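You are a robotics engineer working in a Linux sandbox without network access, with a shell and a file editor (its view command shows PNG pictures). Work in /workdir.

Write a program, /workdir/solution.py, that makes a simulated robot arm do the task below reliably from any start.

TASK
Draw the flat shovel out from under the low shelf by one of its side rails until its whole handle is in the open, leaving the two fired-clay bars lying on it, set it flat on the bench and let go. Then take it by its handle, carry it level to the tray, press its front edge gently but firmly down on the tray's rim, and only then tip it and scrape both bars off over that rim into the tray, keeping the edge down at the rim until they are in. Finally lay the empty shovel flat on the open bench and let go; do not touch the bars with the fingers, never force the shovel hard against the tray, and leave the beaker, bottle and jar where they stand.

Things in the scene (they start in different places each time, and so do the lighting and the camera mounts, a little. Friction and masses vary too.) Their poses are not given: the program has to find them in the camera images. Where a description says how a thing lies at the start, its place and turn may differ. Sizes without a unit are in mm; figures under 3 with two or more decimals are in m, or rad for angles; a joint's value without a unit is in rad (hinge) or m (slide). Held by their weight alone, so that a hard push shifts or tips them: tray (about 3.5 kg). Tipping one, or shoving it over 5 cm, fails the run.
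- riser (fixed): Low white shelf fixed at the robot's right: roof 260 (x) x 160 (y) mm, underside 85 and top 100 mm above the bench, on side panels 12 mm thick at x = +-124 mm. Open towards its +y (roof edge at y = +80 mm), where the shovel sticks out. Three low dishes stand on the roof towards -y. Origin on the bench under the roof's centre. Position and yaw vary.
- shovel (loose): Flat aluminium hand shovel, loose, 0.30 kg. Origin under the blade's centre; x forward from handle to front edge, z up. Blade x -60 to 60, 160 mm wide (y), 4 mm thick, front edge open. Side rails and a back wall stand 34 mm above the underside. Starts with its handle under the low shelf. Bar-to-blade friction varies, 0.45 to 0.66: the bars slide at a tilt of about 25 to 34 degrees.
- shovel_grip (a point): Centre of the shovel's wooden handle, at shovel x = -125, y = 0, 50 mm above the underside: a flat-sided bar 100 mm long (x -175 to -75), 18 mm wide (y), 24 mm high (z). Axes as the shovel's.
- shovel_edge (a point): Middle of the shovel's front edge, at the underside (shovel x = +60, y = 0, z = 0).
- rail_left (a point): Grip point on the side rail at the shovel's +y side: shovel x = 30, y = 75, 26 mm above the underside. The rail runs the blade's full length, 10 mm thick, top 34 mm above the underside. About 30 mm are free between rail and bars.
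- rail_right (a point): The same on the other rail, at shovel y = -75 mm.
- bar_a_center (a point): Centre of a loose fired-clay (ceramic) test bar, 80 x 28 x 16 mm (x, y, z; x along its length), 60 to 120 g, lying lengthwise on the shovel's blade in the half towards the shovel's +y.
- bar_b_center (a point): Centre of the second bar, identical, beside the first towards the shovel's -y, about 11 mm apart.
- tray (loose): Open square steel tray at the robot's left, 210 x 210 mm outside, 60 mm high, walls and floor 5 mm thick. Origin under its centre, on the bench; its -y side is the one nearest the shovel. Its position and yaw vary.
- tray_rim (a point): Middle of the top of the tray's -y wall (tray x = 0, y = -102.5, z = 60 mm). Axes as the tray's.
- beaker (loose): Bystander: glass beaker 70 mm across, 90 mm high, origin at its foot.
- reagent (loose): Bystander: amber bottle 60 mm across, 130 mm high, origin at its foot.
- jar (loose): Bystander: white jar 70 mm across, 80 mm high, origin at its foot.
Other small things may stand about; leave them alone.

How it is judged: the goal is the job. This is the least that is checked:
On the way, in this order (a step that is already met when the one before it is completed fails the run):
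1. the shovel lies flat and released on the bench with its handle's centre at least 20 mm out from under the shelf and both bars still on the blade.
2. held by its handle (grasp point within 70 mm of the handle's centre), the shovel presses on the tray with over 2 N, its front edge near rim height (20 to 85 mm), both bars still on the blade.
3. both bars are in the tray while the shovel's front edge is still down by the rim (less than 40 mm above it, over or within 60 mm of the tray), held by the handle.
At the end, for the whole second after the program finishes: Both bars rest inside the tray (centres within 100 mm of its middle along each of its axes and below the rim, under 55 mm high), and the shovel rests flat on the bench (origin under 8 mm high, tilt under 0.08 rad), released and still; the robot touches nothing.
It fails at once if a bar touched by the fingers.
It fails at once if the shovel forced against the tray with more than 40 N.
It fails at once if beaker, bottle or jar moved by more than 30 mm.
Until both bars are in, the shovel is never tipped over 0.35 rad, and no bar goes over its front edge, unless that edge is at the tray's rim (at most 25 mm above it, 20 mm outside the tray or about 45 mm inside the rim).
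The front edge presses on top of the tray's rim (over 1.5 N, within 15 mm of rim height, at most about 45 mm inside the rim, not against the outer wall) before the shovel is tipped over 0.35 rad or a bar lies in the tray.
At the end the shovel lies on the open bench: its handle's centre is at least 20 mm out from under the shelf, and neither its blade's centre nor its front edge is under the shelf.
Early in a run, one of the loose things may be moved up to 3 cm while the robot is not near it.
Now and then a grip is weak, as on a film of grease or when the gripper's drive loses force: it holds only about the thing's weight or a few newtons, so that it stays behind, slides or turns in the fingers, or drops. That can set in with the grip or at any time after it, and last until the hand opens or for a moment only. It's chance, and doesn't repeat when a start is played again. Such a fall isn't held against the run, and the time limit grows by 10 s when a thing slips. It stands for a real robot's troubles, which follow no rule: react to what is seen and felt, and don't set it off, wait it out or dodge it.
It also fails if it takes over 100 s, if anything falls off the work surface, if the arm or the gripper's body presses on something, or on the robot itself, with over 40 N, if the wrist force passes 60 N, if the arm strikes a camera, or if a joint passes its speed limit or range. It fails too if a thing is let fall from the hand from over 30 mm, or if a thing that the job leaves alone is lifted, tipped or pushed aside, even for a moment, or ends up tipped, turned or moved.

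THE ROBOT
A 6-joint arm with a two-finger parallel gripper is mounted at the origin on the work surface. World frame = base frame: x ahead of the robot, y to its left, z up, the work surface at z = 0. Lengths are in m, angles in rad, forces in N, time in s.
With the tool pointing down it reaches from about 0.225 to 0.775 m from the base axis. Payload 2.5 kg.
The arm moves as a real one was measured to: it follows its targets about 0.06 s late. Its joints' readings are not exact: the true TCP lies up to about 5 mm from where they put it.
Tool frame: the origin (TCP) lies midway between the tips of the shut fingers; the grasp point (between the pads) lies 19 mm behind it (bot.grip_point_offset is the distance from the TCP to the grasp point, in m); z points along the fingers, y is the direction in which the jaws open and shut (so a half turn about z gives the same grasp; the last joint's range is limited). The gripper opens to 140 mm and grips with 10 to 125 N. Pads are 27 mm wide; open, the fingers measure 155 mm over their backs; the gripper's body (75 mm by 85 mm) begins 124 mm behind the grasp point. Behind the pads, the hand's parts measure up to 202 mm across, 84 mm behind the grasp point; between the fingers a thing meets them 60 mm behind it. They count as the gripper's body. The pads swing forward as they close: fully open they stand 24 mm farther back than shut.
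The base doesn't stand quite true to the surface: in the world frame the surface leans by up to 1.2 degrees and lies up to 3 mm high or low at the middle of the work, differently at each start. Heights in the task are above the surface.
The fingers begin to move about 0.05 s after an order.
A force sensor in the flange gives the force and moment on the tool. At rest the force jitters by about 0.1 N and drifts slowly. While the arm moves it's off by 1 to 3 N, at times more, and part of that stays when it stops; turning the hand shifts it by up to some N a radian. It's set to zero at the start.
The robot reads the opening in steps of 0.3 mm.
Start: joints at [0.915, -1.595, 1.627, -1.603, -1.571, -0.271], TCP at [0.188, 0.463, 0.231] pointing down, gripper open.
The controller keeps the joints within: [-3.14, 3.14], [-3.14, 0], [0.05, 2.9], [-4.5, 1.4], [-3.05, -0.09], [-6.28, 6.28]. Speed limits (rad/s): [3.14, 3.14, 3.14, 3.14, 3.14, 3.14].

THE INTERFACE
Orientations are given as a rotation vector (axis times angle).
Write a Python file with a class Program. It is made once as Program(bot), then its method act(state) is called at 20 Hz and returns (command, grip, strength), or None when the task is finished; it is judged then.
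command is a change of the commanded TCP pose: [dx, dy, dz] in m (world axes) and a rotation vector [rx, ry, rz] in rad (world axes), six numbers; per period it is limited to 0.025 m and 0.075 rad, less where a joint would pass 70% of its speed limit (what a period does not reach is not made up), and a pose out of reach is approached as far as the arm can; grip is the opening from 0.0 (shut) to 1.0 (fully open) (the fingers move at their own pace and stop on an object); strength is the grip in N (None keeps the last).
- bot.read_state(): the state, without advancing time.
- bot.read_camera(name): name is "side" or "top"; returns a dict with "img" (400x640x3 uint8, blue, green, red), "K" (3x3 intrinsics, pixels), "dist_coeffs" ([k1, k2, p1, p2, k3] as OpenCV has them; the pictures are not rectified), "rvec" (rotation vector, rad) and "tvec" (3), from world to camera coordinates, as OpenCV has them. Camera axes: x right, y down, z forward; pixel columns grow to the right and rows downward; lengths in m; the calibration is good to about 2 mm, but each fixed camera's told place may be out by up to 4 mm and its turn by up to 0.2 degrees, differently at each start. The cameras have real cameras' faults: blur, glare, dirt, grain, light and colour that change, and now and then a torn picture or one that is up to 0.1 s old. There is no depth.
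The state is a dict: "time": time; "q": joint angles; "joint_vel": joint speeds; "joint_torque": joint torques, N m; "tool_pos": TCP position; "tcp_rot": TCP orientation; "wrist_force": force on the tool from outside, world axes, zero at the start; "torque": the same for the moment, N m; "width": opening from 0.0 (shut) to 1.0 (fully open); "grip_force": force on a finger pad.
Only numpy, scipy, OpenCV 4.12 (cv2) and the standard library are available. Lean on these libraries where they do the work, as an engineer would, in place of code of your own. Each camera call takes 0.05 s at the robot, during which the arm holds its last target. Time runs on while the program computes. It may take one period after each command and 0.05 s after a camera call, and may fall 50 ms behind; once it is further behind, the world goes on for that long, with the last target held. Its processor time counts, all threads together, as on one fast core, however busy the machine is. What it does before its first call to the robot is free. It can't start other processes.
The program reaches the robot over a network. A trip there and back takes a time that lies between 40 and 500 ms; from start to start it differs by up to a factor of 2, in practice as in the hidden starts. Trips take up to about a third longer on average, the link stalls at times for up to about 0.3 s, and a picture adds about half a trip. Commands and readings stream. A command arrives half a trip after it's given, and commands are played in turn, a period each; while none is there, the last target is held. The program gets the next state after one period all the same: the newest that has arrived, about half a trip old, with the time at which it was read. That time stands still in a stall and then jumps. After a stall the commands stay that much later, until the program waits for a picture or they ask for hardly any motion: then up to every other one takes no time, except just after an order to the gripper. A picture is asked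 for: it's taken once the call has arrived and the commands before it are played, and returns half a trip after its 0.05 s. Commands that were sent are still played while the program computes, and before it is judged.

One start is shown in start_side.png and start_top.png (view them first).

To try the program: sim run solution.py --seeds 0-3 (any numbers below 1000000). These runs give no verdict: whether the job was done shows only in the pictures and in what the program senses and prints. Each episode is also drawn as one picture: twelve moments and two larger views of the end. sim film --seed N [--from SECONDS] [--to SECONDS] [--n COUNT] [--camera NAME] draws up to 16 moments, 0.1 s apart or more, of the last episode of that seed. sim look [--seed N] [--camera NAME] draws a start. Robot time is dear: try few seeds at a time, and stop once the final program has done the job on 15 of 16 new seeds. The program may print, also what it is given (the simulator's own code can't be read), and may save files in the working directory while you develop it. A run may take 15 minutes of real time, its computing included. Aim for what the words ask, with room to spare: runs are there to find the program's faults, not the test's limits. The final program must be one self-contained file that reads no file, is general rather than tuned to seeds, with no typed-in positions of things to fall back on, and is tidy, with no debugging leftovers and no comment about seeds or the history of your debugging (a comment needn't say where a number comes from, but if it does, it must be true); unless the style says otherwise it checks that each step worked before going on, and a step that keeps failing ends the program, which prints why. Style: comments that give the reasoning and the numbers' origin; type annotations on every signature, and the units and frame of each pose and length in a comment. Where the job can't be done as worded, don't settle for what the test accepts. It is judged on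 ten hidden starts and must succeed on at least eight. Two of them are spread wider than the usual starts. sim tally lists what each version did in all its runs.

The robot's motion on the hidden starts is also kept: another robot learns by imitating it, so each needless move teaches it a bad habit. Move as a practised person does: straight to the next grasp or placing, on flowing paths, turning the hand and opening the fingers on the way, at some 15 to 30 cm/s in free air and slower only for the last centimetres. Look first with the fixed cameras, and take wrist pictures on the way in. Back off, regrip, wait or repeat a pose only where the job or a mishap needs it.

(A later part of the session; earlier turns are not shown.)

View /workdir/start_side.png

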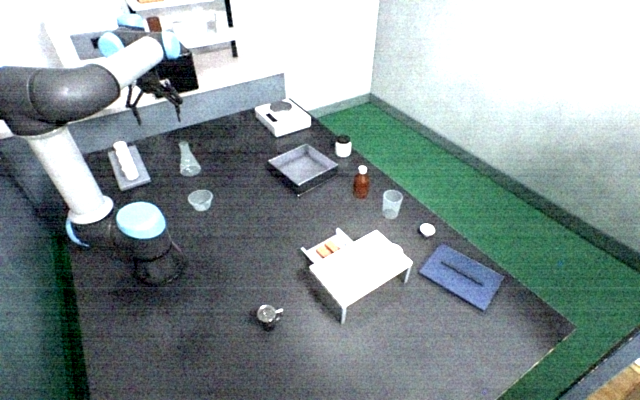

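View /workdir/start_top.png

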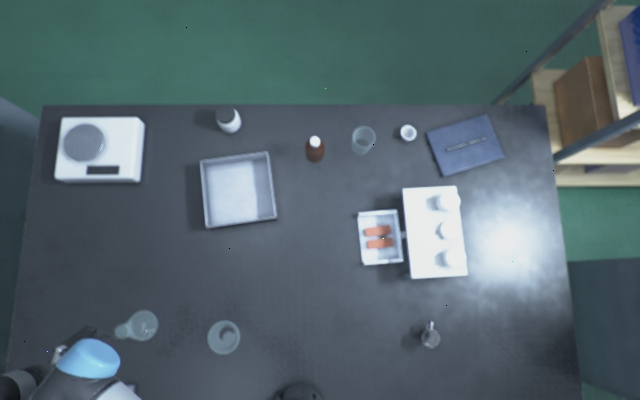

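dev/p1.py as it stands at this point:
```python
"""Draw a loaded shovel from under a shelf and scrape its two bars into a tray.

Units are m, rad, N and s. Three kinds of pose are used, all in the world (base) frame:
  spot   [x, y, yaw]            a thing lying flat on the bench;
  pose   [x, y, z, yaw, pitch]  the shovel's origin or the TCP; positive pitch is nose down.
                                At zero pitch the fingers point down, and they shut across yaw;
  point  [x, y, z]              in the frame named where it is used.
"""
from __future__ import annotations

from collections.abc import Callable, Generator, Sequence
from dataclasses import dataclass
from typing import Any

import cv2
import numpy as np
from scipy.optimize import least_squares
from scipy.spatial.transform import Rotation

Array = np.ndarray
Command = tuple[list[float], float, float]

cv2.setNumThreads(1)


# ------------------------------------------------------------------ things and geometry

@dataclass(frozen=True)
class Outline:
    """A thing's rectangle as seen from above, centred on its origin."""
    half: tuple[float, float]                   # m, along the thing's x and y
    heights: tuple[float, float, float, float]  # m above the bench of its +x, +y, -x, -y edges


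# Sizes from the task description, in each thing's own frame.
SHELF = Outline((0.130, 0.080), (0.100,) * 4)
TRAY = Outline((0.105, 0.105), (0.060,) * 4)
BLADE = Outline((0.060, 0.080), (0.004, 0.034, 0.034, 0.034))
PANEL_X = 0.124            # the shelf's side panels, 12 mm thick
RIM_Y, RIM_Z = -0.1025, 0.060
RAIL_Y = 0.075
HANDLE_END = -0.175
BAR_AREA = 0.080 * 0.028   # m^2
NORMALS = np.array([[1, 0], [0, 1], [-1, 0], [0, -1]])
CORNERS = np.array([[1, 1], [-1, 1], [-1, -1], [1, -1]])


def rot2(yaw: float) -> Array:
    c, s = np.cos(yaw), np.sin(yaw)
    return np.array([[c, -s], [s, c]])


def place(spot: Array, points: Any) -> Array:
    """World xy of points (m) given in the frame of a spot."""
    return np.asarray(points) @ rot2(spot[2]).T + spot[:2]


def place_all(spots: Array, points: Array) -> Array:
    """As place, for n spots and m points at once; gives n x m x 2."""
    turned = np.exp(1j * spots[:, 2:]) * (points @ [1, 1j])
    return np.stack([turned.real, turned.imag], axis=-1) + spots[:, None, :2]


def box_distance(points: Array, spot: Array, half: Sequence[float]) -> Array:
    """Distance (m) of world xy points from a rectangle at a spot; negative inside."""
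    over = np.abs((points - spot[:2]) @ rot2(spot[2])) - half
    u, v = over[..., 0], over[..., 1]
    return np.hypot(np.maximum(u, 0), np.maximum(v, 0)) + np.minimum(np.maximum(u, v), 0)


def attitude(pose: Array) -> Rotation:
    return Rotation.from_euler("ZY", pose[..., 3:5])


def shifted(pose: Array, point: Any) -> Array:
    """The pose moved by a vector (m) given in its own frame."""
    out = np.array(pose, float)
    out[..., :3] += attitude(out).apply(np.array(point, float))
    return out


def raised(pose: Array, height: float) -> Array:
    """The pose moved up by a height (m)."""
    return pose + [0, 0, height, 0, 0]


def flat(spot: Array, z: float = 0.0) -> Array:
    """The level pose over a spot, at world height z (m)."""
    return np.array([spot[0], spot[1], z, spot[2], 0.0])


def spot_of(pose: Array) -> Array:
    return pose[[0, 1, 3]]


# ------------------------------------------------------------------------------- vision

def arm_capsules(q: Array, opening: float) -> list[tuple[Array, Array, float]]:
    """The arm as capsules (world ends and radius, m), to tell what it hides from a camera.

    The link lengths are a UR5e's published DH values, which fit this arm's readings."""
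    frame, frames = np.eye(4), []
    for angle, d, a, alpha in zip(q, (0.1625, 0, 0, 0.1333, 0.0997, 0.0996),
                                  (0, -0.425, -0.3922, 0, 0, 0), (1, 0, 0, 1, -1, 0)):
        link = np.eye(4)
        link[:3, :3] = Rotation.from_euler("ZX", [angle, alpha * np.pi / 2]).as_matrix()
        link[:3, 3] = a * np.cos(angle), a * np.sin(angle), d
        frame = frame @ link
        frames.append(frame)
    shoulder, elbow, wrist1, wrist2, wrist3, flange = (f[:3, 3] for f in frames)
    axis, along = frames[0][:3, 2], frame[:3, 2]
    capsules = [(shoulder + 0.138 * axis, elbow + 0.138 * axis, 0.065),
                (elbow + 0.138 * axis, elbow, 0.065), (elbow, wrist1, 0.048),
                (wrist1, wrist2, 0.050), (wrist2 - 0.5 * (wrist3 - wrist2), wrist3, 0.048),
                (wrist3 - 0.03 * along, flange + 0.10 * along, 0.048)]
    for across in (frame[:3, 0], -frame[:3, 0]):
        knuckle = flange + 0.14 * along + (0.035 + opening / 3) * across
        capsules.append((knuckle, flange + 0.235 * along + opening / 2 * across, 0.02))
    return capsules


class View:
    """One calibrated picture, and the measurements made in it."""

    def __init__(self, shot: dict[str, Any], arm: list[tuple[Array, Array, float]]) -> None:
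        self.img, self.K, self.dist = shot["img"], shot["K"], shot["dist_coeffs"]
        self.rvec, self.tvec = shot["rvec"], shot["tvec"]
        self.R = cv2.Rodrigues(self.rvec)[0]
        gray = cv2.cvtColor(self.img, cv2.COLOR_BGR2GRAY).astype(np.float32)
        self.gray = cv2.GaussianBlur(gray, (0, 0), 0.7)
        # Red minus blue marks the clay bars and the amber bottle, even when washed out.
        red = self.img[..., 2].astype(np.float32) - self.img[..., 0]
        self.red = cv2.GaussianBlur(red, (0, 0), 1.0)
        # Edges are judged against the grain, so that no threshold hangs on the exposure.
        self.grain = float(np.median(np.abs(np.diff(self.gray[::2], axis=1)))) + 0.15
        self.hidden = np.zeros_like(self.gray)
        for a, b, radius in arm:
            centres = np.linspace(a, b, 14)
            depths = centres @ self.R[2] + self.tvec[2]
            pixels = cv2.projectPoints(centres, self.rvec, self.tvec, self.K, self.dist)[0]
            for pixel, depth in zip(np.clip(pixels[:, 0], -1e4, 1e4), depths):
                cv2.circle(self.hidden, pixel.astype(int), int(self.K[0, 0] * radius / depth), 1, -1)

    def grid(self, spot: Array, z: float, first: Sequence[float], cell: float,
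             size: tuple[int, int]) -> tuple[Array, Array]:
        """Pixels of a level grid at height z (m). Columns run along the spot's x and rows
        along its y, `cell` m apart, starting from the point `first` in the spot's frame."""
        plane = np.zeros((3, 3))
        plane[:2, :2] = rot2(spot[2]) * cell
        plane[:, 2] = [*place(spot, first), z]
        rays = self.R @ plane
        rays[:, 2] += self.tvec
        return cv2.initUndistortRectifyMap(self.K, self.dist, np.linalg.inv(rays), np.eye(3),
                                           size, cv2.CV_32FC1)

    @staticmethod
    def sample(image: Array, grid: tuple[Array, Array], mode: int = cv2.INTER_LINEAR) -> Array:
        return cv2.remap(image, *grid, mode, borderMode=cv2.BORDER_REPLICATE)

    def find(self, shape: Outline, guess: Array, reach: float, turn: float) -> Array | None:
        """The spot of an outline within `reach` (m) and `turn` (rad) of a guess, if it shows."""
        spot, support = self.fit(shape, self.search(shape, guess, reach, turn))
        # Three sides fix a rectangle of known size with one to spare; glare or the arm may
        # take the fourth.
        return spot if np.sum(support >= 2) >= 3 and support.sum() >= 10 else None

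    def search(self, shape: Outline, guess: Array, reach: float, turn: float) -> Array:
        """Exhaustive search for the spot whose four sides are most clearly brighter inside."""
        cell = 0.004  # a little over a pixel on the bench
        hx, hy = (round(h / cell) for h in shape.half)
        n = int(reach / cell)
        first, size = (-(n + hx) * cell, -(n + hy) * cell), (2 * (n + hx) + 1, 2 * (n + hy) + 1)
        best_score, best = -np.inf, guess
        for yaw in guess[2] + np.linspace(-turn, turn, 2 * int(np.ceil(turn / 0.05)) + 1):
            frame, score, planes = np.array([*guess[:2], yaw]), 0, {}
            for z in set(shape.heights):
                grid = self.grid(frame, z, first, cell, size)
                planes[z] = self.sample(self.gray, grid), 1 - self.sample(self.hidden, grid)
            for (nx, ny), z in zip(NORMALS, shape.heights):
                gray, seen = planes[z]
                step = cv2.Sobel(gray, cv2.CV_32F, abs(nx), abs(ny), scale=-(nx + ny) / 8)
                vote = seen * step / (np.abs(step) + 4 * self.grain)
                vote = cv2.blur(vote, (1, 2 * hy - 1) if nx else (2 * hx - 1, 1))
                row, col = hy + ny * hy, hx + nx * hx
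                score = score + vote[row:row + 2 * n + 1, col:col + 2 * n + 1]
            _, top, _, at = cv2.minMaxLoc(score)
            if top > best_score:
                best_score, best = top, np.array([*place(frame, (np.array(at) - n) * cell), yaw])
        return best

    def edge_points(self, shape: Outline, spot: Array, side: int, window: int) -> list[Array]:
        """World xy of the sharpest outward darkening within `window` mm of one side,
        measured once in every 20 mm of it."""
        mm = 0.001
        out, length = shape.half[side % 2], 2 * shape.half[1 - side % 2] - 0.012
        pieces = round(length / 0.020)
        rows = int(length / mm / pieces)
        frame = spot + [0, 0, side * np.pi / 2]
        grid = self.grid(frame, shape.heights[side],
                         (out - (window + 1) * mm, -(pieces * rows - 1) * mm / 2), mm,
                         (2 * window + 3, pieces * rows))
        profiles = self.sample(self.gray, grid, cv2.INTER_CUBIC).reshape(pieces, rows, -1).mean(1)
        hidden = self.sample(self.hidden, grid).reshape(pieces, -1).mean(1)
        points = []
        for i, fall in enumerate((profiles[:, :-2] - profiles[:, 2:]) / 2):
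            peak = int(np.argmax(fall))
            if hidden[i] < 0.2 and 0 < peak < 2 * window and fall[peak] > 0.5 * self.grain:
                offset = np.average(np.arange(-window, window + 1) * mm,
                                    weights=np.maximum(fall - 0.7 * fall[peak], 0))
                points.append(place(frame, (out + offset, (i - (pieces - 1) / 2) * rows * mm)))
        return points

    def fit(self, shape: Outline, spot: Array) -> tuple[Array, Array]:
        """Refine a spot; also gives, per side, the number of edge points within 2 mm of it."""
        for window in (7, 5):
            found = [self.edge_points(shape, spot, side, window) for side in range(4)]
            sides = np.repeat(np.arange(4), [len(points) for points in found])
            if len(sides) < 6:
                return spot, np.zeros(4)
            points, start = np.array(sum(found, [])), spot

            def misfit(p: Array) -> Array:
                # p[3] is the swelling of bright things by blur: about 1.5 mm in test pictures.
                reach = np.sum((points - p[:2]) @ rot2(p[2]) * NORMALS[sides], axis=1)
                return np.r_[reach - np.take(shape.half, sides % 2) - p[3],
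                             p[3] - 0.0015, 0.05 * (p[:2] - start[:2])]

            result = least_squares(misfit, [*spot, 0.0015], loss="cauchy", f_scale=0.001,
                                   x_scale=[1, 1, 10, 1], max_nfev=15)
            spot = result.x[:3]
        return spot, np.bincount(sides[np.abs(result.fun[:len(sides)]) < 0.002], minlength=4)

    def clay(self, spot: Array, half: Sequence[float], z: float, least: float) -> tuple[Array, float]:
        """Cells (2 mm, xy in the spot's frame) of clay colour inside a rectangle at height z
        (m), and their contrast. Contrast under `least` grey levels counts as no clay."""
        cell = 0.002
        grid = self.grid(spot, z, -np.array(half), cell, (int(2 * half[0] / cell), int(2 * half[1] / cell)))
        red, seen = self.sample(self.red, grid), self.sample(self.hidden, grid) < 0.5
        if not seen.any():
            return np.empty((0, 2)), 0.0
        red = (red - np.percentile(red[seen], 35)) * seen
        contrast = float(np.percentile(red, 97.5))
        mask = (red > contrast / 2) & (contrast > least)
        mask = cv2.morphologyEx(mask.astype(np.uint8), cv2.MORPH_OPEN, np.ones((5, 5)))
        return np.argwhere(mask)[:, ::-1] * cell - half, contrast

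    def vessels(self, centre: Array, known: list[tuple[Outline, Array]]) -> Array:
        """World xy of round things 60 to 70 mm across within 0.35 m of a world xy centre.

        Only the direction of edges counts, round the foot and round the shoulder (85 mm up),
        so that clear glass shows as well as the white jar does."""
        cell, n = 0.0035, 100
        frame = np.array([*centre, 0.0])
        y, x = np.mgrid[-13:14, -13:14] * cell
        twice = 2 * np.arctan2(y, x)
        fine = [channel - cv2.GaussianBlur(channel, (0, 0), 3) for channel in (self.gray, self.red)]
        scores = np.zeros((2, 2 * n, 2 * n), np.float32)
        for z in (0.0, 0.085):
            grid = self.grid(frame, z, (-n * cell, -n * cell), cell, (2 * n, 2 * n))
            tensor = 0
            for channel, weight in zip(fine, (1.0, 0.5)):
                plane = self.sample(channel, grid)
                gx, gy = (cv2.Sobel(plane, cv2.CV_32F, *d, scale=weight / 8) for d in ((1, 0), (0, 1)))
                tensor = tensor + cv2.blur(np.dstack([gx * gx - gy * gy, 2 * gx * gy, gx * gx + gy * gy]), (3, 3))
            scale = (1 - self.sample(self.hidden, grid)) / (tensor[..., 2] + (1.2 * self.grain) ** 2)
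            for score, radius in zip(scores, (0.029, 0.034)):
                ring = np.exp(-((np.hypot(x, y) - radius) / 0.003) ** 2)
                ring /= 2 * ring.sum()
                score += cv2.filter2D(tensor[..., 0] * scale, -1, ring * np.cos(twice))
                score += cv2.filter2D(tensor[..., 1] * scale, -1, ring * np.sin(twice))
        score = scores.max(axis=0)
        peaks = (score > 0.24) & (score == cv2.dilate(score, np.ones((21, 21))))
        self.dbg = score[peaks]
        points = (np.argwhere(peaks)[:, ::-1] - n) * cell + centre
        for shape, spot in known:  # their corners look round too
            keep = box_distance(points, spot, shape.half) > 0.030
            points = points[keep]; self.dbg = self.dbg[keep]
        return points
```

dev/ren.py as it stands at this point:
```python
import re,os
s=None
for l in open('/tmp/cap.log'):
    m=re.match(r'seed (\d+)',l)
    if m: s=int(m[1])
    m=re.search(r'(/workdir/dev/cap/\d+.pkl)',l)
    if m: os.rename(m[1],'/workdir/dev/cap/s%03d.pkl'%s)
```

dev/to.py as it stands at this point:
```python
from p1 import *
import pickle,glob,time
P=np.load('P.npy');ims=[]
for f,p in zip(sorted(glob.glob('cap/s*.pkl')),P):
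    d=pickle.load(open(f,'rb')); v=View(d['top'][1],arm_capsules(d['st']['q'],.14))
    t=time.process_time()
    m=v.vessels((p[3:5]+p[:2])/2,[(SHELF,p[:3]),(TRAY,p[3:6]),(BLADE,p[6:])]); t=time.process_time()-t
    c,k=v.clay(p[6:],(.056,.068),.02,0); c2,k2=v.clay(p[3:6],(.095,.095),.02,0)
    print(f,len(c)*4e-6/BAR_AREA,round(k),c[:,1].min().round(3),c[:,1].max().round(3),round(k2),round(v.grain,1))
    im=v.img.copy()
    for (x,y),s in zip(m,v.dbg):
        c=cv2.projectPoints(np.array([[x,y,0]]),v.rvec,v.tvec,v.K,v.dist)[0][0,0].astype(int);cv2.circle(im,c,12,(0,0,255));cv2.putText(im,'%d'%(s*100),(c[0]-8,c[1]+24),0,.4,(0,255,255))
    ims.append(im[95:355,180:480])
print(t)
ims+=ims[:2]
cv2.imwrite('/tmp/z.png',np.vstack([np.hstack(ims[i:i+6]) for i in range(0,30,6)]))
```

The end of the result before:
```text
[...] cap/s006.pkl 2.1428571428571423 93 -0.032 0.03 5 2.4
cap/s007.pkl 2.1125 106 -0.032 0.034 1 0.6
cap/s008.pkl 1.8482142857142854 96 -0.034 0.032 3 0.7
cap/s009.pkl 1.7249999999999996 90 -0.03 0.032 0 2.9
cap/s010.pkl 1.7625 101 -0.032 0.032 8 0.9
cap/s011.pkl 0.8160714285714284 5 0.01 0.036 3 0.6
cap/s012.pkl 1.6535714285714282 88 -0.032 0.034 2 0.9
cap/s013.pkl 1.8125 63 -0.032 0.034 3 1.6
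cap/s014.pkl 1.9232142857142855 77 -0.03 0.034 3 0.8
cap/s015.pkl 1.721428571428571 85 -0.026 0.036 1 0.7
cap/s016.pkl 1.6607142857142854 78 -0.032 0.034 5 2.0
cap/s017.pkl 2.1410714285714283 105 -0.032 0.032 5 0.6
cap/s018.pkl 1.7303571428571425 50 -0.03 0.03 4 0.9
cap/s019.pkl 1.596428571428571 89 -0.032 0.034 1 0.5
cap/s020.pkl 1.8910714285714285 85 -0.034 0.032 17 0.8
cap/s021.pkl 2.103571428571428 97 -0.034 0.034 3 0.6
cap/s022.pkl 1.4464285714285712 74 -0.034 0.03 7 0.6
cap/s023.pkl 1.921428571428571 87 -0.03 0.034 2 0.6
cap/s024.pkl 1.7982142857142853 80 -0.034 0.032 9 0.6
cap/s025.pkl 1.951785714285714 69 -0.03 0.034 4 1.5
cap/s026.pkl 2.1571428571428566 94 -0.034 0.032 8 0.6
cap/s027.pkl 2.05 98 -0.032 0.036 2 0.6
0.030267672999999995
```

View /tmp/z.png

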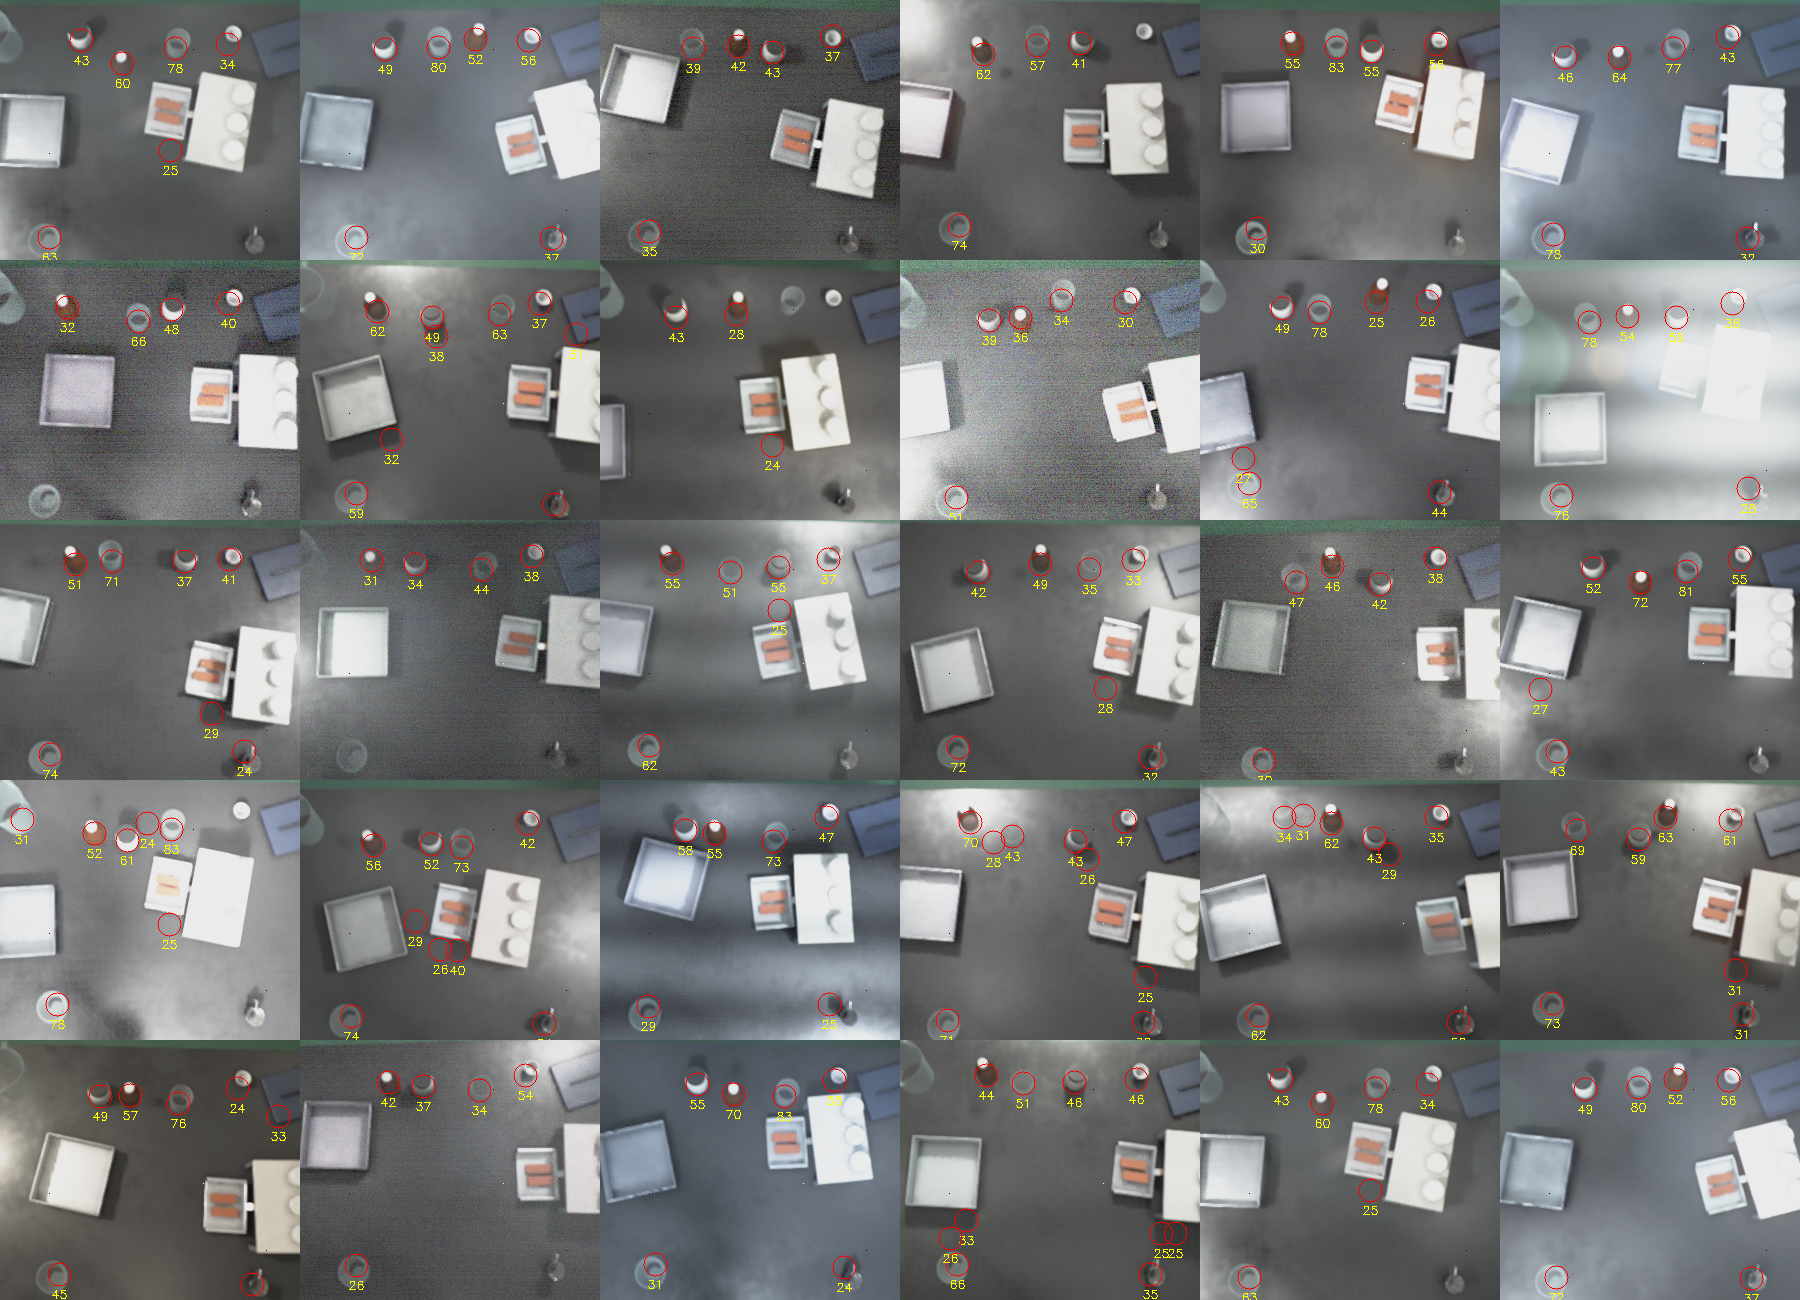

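```bash
cd /workdir; python3 - <<'E'
s=open('dev/p1.py').read()
a=s.index("        peaks = (score > 0.24)")
s=s[:a]+'''        peaks = (score > 0.28) & (score == cv2.dilate(score, np.ones((21, 21))))
        points = (np.argwhere(peaks)[:, ::-1] - n) * cell + centre
        # The corners and shadows of the big things look somewhat round too (up to 0.40 in test
        # pictures), so more is asked of a vessel that stands close to one.
        gap = np.min([box_distance(points, spot, shape.half) for shape, spot in known], axis=0)
        return points[(gap > 0.055) | ((gap > 0.030) & (score[peaks] > 0.42))]
'''
open('dev/p1.py','w').write(s)
E
cat > dev/p2.py <<'E'


# ----------------------------------------------------------------------------- planning

# Where the TCP holds the shovel, in the shovel's frame.
# Rail: the tips stay 12 mm above the blade, more than bench lean and arm error add up to, and
# 18 mm of rail lie between the pads.
RAIL_X, RAIL_Z = 0.020, 0.016
# Handle: 20 mm ahead of its centre, which takes a fifth off the load's moment on the pads.
HANDLE_X, HANDLE_Z = -0.105, 0.050
OVERLAP = 0.018     # front edge past the rim's middle: clear of both 0 and the allowed 45 mm
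RIM_GAP = 0.016     # blade above the rim on the way in; covers lean, sag and arm error

# The shovel's outline (xy, shovel frame), and the hand's two sides when it holds the handle.
BLADE_POINTS = np.array([(x, y) for x in np.linspace(-0.06, 0.06, 5) for y in np.linspace(-0.08, 0.08, 7)
                         if abs(x) > 0.059 or abs(y) > 0.079])
HANDLE_POINTS = np.array([(x, y) for x in (HANDLE_END, -0.135, -0.095) for y in (-0.009, 0.009)])
SHOVEL_POINTS = np.vstack([BLADE_POINTS, HANDLE_POINTS])
HAND_POINTS = np.array([(HANDLE_X, 0.06), (HANDLE_X, -0.06)])


def travel(spots: Array, other: Array) -> Array:
    """Effort (m) of moving between spots; a turn counts as the sweep of a point 0.15 m out."""
    return np.linalg.norm((spots - other) * [1, 1, 0.15], axis=-1)


@dataclass
class Scene:
    """What the cameras last showed: three spots, and the vessels' world xy."""
    shelf: Array
    tray: Array
    shovel: Array
    vessels: Array

    def gap(self, spots: Array, points: Array, thing: Array, half: Sequence[float]) -> Array:
        """Per shovel spot, the least distance (m) of its points from a rectangle."""
        return box_distance(place_all(spots, points), thing, half).min(axis=1)

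    def roof_gap(self, spots: Array, points: Array = SHOVEL_POINTS) -> Array:
        return self.gap(spots, points, self.shelf, SHELF.half)

    def tray_gap(self, spots: Array) -> Array:
        return self.gap(spots, SHOVEL_POINTS, self.tray, TRAY.half)

    def crowding(self, spots: Array) -> Array:
        """Per shovel spot, how far (m) it comes inside 25 mm of the vessels (radius 35 mm)."""
        points = place_all(spots, np.vstack([SHOVEL_POINTS, HAND_POINTS])) @ [1, 1j]
        nearest = np.abs(points[..., None] - self.vessels @ [1, 1j]).min(axis=1)
        return np.maximum(0.060 - nearest, 0).sum(axis=1)

    def rim_spot(self) -> Array:
        """The shovel's spot when it lies square across the middle of the rim."""
        return np.array([*place(self.tray, (0, RIM_Y + OVERLAP - BLADE.half[0])), self.tray[2] + np.pi / 2])

    def resting_cost(self, spots: Array) -> Array:
        """How far (m) a shovel lying at each spot falls short of its margins."""
        # 15 mm covers the vision's errors; the hand on the handle needs its own room.
        hand = self.roof_gap(spots, np.vstack([HAND_POINTS, [HANDLE_X, 0]]))
        reach = np.linalg.norm(place_all(spots, np.array([[HANDLE_X, 0], [RAIL_X, RAIL_Y]])), axis=-1)
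        return (np.maximum(0.015 - self.roof_gap(spots), 0) + np.maximum(0.015 - self.tray_gap(spots), 0)
                + np.maximum(0.035 - hand, 0) + np.maximum(0.28 - reach.min(axis=1), 0))

    def sliding_cost(self, spots: Array, rail_y: float) -> Array:
        """The same for a shovel on its way out, held by the rail at shovel y = rail_y (m)."""
        cost = np.maximum(0.012 - self.tray_gap(spots), 0)
        cost += np.maximum(0.055 - self.roof_gap(spots, np.array([[RAIL_X, rail_y]])), 0)
        for x in (-PANEL_X, PANEL_X):
            panel = np.array([*place(self.shelf, (x, 0)), self.shelf[2]])
            cost += np.maximum(0.010 - self.gap(spots, SHOVEL_POINTS, panel, (0.006, SHELF.half[1])), 0)
        return cost

    def resting_spot(self, start: Array, rail_y: float | None = None) -> Array:
        """The handiest spot on the open bench for a shovel now at the spot `start`: drawn
        there by the rail at shovel y = rail_y (m), or carried there if that is None.

        Shelf and tray can stand less than the shovel's length apart; it then has to lie
        askew or to one side, hence a search over place and turn."""
        rim = self.rim_spot()
        steps = np.mgrid[-20:21, -20:21, -10:11].reshape(3, -1).T * [0.01, 0.01, 0.1]
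        spots = np.c_[place(start, steps[:, :2]), start[2] + steps[:, 2]]
        spots = spots[self.roof_gap(spots, np.array([[HANDLE_END, 0]])) > 0.010]
        effort = travel(spots, start) + 0.5 * travel(spots, rim)
        order = np.argsort(effort)
        best_cost, best = np.inf, None
        for batch in np.array_split(order, max(len(order) // 400, 1)):
            if len(batch) == 0 or effort[batch[0]] > best_cost:
                break
            short = self.resting_cost(spots[batch])
            batch, short = batch[short < 0.008], short[short < 0.008]
            ends = spots[batch]
            crowding = self.crowding(ends)
            for share in (0.25, 0.5, 0.75):
                crowding = np.maximum(crowding, self.crowding(ends + share * (rim - ends)))
                if rail_y is not None:
                    between = start + share * (ends - start)
                    short = np.maximum(short, self.sliding_cost(between, rail_y))
                    crowding = np.maximum(crowding, self.crowding(between))
            # Vessels only weigh on the choice, as one of them may be a shadow.
            cost = np.where(short < 0.008, effort[batch] + 20 * short + 8 * crowding, np.inf)
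            if len(cost) and cost.min() < best_cost:
                best_cost, best = cost.min(), ends[np.argmin(cost)]
        if best is None:
            raise Failure("no room on the bench for the shovel")
        return best

    def rim_pitch(self) -> float:
        """Pitch (rad) at the rim: level, unless the handle then reaches back over the shelf.
        Its underside would be 2 mm below the roof's top, and 0.1 rad lifts it by some 20 mm."""
        return 0.1 if self.roof_gap(self.rim_spot()[None])[0] < 0.015 else 0.0

    def rim_pose(self, pitch: float, overlap: float, z: float) -> Array:
        """The shovel's pose with its underside crossing the rim at world height z (m),
        `overlap` m behind its front edge."""
        over_rim = np.array([*place(self.tray, (0, RIM_Y)), z, self.tray[2] + np.pi / 2, pitch])
        return shifted(over_rim, (overlap - BLADE.half[0], 0, 0))

    def carry_path(self, spot: Array, z: float) -> Array:
        """Shovel poses from just above a spot, where the bench is at world height z (m), to
        just above the rim. It stays low, where a slip spills nothing, and rises for the tray."""
        start, end = flat(spot, z + 0.018), self.rim_pose(self.rim_pitch(), OVERLAP, z + RIM_Z + RIM_GAP)
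        shares = np.linspace(0, 1, 41)
        line = start + shares[:, None] * (end - start)
        spots = line[:, [0, 1, 3]]
        near = (self.tray_gap(spots) < 0.014) | (self.roof_gap(spots) < 0.008)
        top = line[max(int(np.argmax(near)) - 1, 0)].copy()
        top[2] = end[2]
        run = np.linalg.norm(top[:2] - start[:2])
        foot = start + (top - start) * max(run - 0.09, 0) / max(run, 1e-6)
        foot[2] = start[2]
        return np.array([start, foot, top, end])


# ------------------------------------------------------------------------------- motion

PERIOD = 0.05
METRIC = np.array([1, 1, 1, 0.22, 0.22])  # a turn counts as the sweep of a point 0.22 m out
ACCELERATION = 0.7                        # m/s^2; the bars would slide at about 4
FINGERS_DOWN = Rotation.from_euler("X", np.pi)
FULL_OPENING = 0.140


class Failure(Exception):
    """A step that cannot be made to work; ends the program."""


def rounded(corners: Sequence[Array], radius: float) -> Array:
    """Closely spaced poses along a polyline of poses, leaving it at most `radius` (m) before
    each corner to round it with a parabola."""
    points = [corners[0]]
    for corner in corners[1:]:
        if np.linalg.norm((corner - points[-1]) * METRIC) > 1e-4:
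            points.append(corner)
    t = np.linspace(0, 1, 24)[:, None]
    path = [points[0][None]]
    for before, corner, after in zip(points, points[1:], points[2:]):
        enter, leave = (corner + (p - corner) * min(0.5, radius / np.linalg.norm((p - corner) * METRIC))
                        for p in (before, after))
        path.append((1 - t) ** 2 * enter + 2 * t * (1 - t) * corner + t ** 2 * leave)
    return np.vstack([*path, points[-1]])


def timed(path: Array, speed: float, landing: tuple[float, float] | None) -> Array:
    """One pose per period along a path, at up to `speed` (m/s), easing off in bends and at
    both ends. `landing` is the length (m) and speed (m/s) of a slow last stretch."""
    along = np.r_[0, np.cumsum(np.linalg.norm(np.diff(path, axis=0) * METRIC, axis=1))]
    if along[-1] < 1e-4:
        return path[-1:]
    s = np.linspace(0, along[-1], max(int(along[-1] / 0.001), 4))
    poses = np.column_stack([np.interp(s, along, column) for column in path.T])
    bend = np.linalg.norm(np.gradient(np.gradient(poses * METRIC, s, axis=0), s, axis=0), axis=1)
    limit = np.minimum(speed ** 2, ACCELERATION / (uniform_filter1d(bend, 5) + 1e-6))
    if landing:
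        limit = np.where(s > s[-1] - landing[0], np.minimum(limit, landing[1] ** 2), limit)
    limit[[0, -1]] = 0
    # Squared speed may change by 2 * acceleration per metre, forwards and backwards.
    ramp = 2 * ACCELERATION * s
    limit = np.minimum.accumulate(limit - ramp) + ramp
    limit = np.minimum.accumulate((limit + ramp)[::-1])[::-1] - ramp
    v = np.sqrt(np.maximum(limit, 0))
    t = np.r_[0, np.cumsum(2 * np.diff(s) / (v[1:] + v[:-1]))]
    ticks = np.linspace(0, t[-1], int(np.ceil(t[-1] / PERIOD)) + 1)[1:]
    return np.column_stack([np.interp(ticks, t, column) for column in poses.T])
E
cat > dev/p3.py <<'E'


class Program:
    def __init__(self, bot):
        self.bot = bot
        self.handle = np.array([HANDLE_X, 0, HANDLE_Z - bot.grip_point_offset])
        self.opening, self.strength = FULL_OPENING, 60.0
        self.script = self.run()
        self.tag=''

    def act(self, state):
        self.state = state
        try:
            return next(self.script, None)
        except Failure as why:
            print("stopped:", why)
            return None

    def step(self, pose):
        turn = (attitude(pose) * attitude(self.target).inv()).as_rotvec()
        move = pose[:3] - self.target[:3]
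        self.target = pose
        return [*move, *turn], self.opening / FULL_OPENING, self.strength

    def hold(self, seconds):
        for _ in range(round(seconds / PERIOD)):
            yield self.step(self.target)

    def move(self, corners, speed, radius=0.05, landing=None, stop=None):
        for pose in timed(rounded([self.target, *corners], radius), speed, landing):
            if stop and stop(): return False
            yield self.step(pose)
        return True

    def measured(self):
        yaw, pitch, _ = (Rotation.from_rotvec(self.state["tcp_rot"]) * FINGERS_DOWN).as_euler("ZYX")
        return np.r_[self.state["tool_pos"], yaw, pitch]

    def look(self, name="top"):
        shot = self.bot.read_camera(name)
        self.state = self.bot.read_state()
        return View(shot, arm_capsules(self.state["q"], self.state["width"] * FULL_OPENING))

    def touch(self, depth, speed, force):
        f0=self.state['wrist_force'][2]
        ok = yield from self.move([raised(self.target,-depth)], speed, stop=lambda: self.state['wrist_force'][2]-f0>force)
        z=self.measured()[2]
        print('touch',ok,self.target[2],z)
        yield from self.hold(0.5)
        return z

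    def run(self):
        self.target = self.measured()
        v = self.look()
        shelf = v.find(SHELF, np.array([.5,-.3,0]), .3, .6)
        tray = v.find(TRAY, np.array([.5,.25,0]), .25, .6)
        shovel = v.find(BLADE, np.array([*place(shelf,(0,.16)),shelf[2]+np.pi/2]), .08, .45)
        sc = self.scene = Scene(shelf, tray, shovel, v.vessels((shelf[:2]+tray[:2])/2,[(SHELF,shelf),(TRAY,tray),(BLADE,shovel)]))
        print(sc)
        rail=np.array([RAIL_X,RAIL_Y,RAIL_Z])
        self.opening=0.034; self.tag='approach'
        yield from self.move([shifted(flat(shovel),(.16,.16,.18)),shifted(flat(shovel),(.05,.11,.09))],.3,.15)
        v=self.look(); self.look('side')
        sc.shovel=v.find(BLADE,shovel,.045,.3); print(sc.shovel, v.find(TRAY,tray,.045,.3))
        rest=sc.resting_spot(sc.shovel,RAIL_Y); print('rest',rest)
        g=shifted(flat(sc.shovel),rail); self.tag='down'
        yield from self.move([raised(g,.05),g],.2,.025,(.02,.06))
        self.opening=0;self.tag='close';self.strength=80
        yield from self.hold(1.0)
        e=shifted(flat(rest),rail);self.tag='draw'
        yield from self.move([raised(g,.005),raised(e,.005)],.15,.01)
        self.tag='set'
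        z=yield from self.touch(.012,.01,5)
        self.opening=.034;self.tag='open'
        yield from self.hold(.6)
        v=self.look(); print('low',v.find(BLADE,rest,.045,.3));self.tag='up'
        h=shifted(flat(rest),self.handle)
        yield from self.move([raised(e,.07),raised(h,.055)],.2,.04)
        v=self.look(); self.look('side'); sc.shovel=v.find(BLADE,rest,.045,.3); sc.tray=v.find(TRAY,tray,.045,.3);print(sc.shovel,sc.tray)
        h=shifted(flat(sc.shovel),self.handle);self.opening=.05;self.tag='down2'
        yield from self.move([raised(h,.04),h],.2,.01,(.02,.06))
        self.opening=0;self.tag='close2';self.strength=125
        yield from self.hold(1.0)
        self.tag='carry'
        yield from self.move(shifted(sc.carry_path(sc.shovel,0),self.handle),.2,.025)
        self.tag='press'
        z=yield from self.touch(.03,.012,4)
        self.tag='tip'
        p0=sc.rim_pitch()
        zr=RIM_Z+RIM_GAP+z-shifted(sc.rim_pose(p0,OVERLAP,RIM_Z+RIM_GAP),self.handle)[2]; print('rim z',zr)
        arc=[shifted(sc.rim_pose(p,OVERLAP,zr),self.handle) for p in np.linspace(p0,.72,20)]
        yield from self.move(arc,.12)
        self.tag='dwell'
        yield from self.hold(.8)
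        self.look();self.look('side');self.tag='scrape'
        yield from self.move([shifted(sc.rim_pose(.72,.006,zr),self.handle)],.03)
        self.tag='back'
        rest=sc.resting_spot(sc.rim_spot())
        path=sc.carry_path(rest,0)
        yield from self.move(shifted(path[-2::-1],self.handle),.25,.025)
        self.tag='set2'
        z=yield from self.touch(.03,.015,5)
        self.opening=.05;self.tag='open2'
        yield from self.hold(.6)
        yield from self.move([raised(self.target,.08)],.2)
        self.look()
E
cat > dev/wrap.py <<'E'

_P=Program
class Program(_P):
    def __init__(s,bot):
        import time
        s._log=[];s._shots=[];s._name='/workdir/dev/log/%d.pkl'%time.time_ns()
        class B:
            grip_point_offset=bot.grip_point_offset
            def read_state(_): return bot.read_state()
            def read_camera(_,n):
                r=bot.read_camera(n); s._shots.append((n,r,bot.read_state())); return r
        super().__init__(B())
    def act(s,st):
        import pickle,traceback
        try: r=super().act(st)
        except Exception: traceback.print_exc(); print(traceback.format_exc()); r=None
        g=s.script;names=[]
        while g is not None and getattr(g,'gi_frame',None): names.append(g.gi_code.co_name); g=g.gi_yieldfrom
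        s._log.append((st,np.array(s.target),s.opening,getattr(s,'tag','/'.join(names[1:]))))
        if r is None:
            pickle.dump((s._log,s._shots),open(s._name,'wb')); print(s._name)
        return r
E
cat > dev/go.sh <<'E'
cd /workdir; mkdir -p dev/log
cat ${SRC:-solution.py} $EXTRA dev/wrap.py > dev/logged.py
sim run dev/logged.py --seeds $1 > /tmp/cap.log; cat /tmp/cap.log | grep -v 'dev/log/'
python3 - <<'P'
import re,os
for l in open('/tmp/cap.log'):
    m=re.match(r'seed (\d+)',l)
    if m: s=int(m[1])
    m=re.search(r'(/workdir/dev/log/\d+.pkl)',l)
    if m: os.rename(m[1],'/workdir/dev/log/s%03d.pkl'%s)
P
E
sed -i 's/^from scipy.optimize/from scipy.ndimage import uniform_filter1d\nfrom scipy.optimize/' dev/p1.py
cat dev/p1.py dev/p2.py dev/p3.py > dev/draft.py
cd dev; cat > tp.py <<'E'
import sys
from draft import *
import pickle,glob,time
P=np.load('P.npy');ims=[]
for f,p in zip(sorted(glob.glob('cap/s*.pkl')),P):
    d=pickle.load(open(f,'rb')); v=View(d['top'][1],arm_capsules(d['st']['q'],.14))
    m=v.vessels((p[3:5]+p[:2])/2,[(SHELF,p[:3]),(TRAY,p[3:6]),(BLADE,p[6:])])
    sc=Scene(p[:3],p[3:6],p[6:],m)
    t=time.process_time(); r=sc.resting_spot(sc.shovel,RAIL_Y); t1=time.process_time(); r2=sc.resting_spot(sc.rim_spot()); t2=time.process_time()
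    print(f,(r-sc.shovel).round(3),round(t1-t,3),round(t2-t1,3),sc.rim_pitch(),sc.crowding(np.array([r,r2,sc.rim_spot()])).round(3))
    im=v.img.copy()
    for s,c in((r,(0,0,255)),(r2,(0,255,0))):
      for pts in (CORNERS*BLADE.half,[(-.175,0),(-.06,0)]):
        w=place(s,pts);u=cv2.projectPoints(np.c_[w,w[:,0]*0+.03],v.rvec,v.tvec,v.K,v.dist)[0];cv2.polylines(im,[u.round().astype(np.int32)],True,c)
    ims.append(im[95:355,180:480])
ims+=ims[:2]
cv2.imwrite('/tmp/z.png',np.vstack([np.hstack(ims[i:i+6]) for i in range(0,30,6)]))
E
python3 tp.py
```

View /tmp/z.png

```text
cap/s000.pkl [-0.007  0.123  0.   ] 0.026 0.014 0.0 [0. 0. 0.]
cap/s001.pkl [-0.008  0.131 -0.1  ] 0.026 0.013 0.0 [0. 0. 0.]
cap/s002.pkl [0.028 0.117 0.   ] 0.023 0.012 0.0 [0. 0. 0.]
cap/s003.pkl [0.009 0.13  0.   ] 0.023 0.011 0.0 [0. 0. 0.]
cap/s004.pkl [0.001 0.133 0.1  ] 0.023 0.014 0.0 [0. 0. 0.]
cap/s005.pkl [-0.011  0.123 -0.2  ] 0.025 0.02 0.0 [0. 0. 0.]
cap/s006.pkl [0.008 0.12  0.2  ] 0.023 0.012 0.0 [0. 0. 0.]
cap/s007.pkl [0.008 0.12  0.1  ] 0.024 0.013 0.0 [0. 0. 0.]
cap/s008.pkl [-0.026  0.128  0.   ] 0.022 0.013 0.0 [0. 0. 0.]
cap/s009.pkl [-0.004  0.122  0.   ] 0.024 0.012 0.0 [0. 0. 0.]
cap/s010.pkl [-0.006  0.131  0.1  ] 0.024 0.012 0.0 [0. 0. 0.]
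cap/s011.pkl [-0.039  0.124  0.3  ] 0.017 0.013 0.0 [0. 0. 0.]
cap/s012.pkl [0.025 0.128 0.   ] 0.021 0.011 0.0 [0. 0. 0.]
cap/s013.pkl [0.01 0.12 0.  ] 0.024 0.012 0.0 [0. 0. 0.]
cap/s014.pkl [-0.005  0.122 -0.2  ] 0.022 0.011 0.0 [0. 0. 0.]
cap/s015.pkl [-0.001  0.133  0.1  ] 0.023 0.013 0.0 [0. 0. 0.]
cap/s016.pkl [0.011 0.13  0.   ] 0.023 0.013 0.0 [0. 0. 0.]
cap/s017.pkl [-0.006  0.13   0.   ] 0.024 0.012 0.0 [0. 0. 0.]
cap/s018.pkl [-0.019  0.125  0.2  ] 0.026 0.013 0.0 [0. 0. 0.]
cap/s019.pkl [0.059 0.101 0.4  ] 0.014 0.013 0.0 [0. 0. 0.]
cap/s020.pkl [ 0.02   0.132 -0.2  ] 0.018 0.011 0.0 [0. 0. 0.]
cap/s021.pkl [0.017 0.119 0.   ] 0.021 0.012 0.0 [0. 0. 0.]
cap/s022.pkl [0.004 0.122 0.   ] 0.023 0.011 0.0 [0. 0. 0.]
cap/s023.pkl [0.026 0.117 0.1  ] 0.022 0.011 0.0 [0. 0. 0.]
cap/s024.pkl [ 0.005  0.12  -0.2  ] 0.024 0.012 0.0 [0. 0. 0.]
cap/s025.pkl [0.021 0.13  0.   ] 0.023 0.015 0.0 [0. 0. 0.]
cap/s026.pkl [-0.009  0.13   0.   ] 0.023 0.012 0.0 [0. 0. 0.]
cap/s027.pkl [0.004 0.12  0.   ] 0.025 0.012 0.0 [0. 0. 0.]
```

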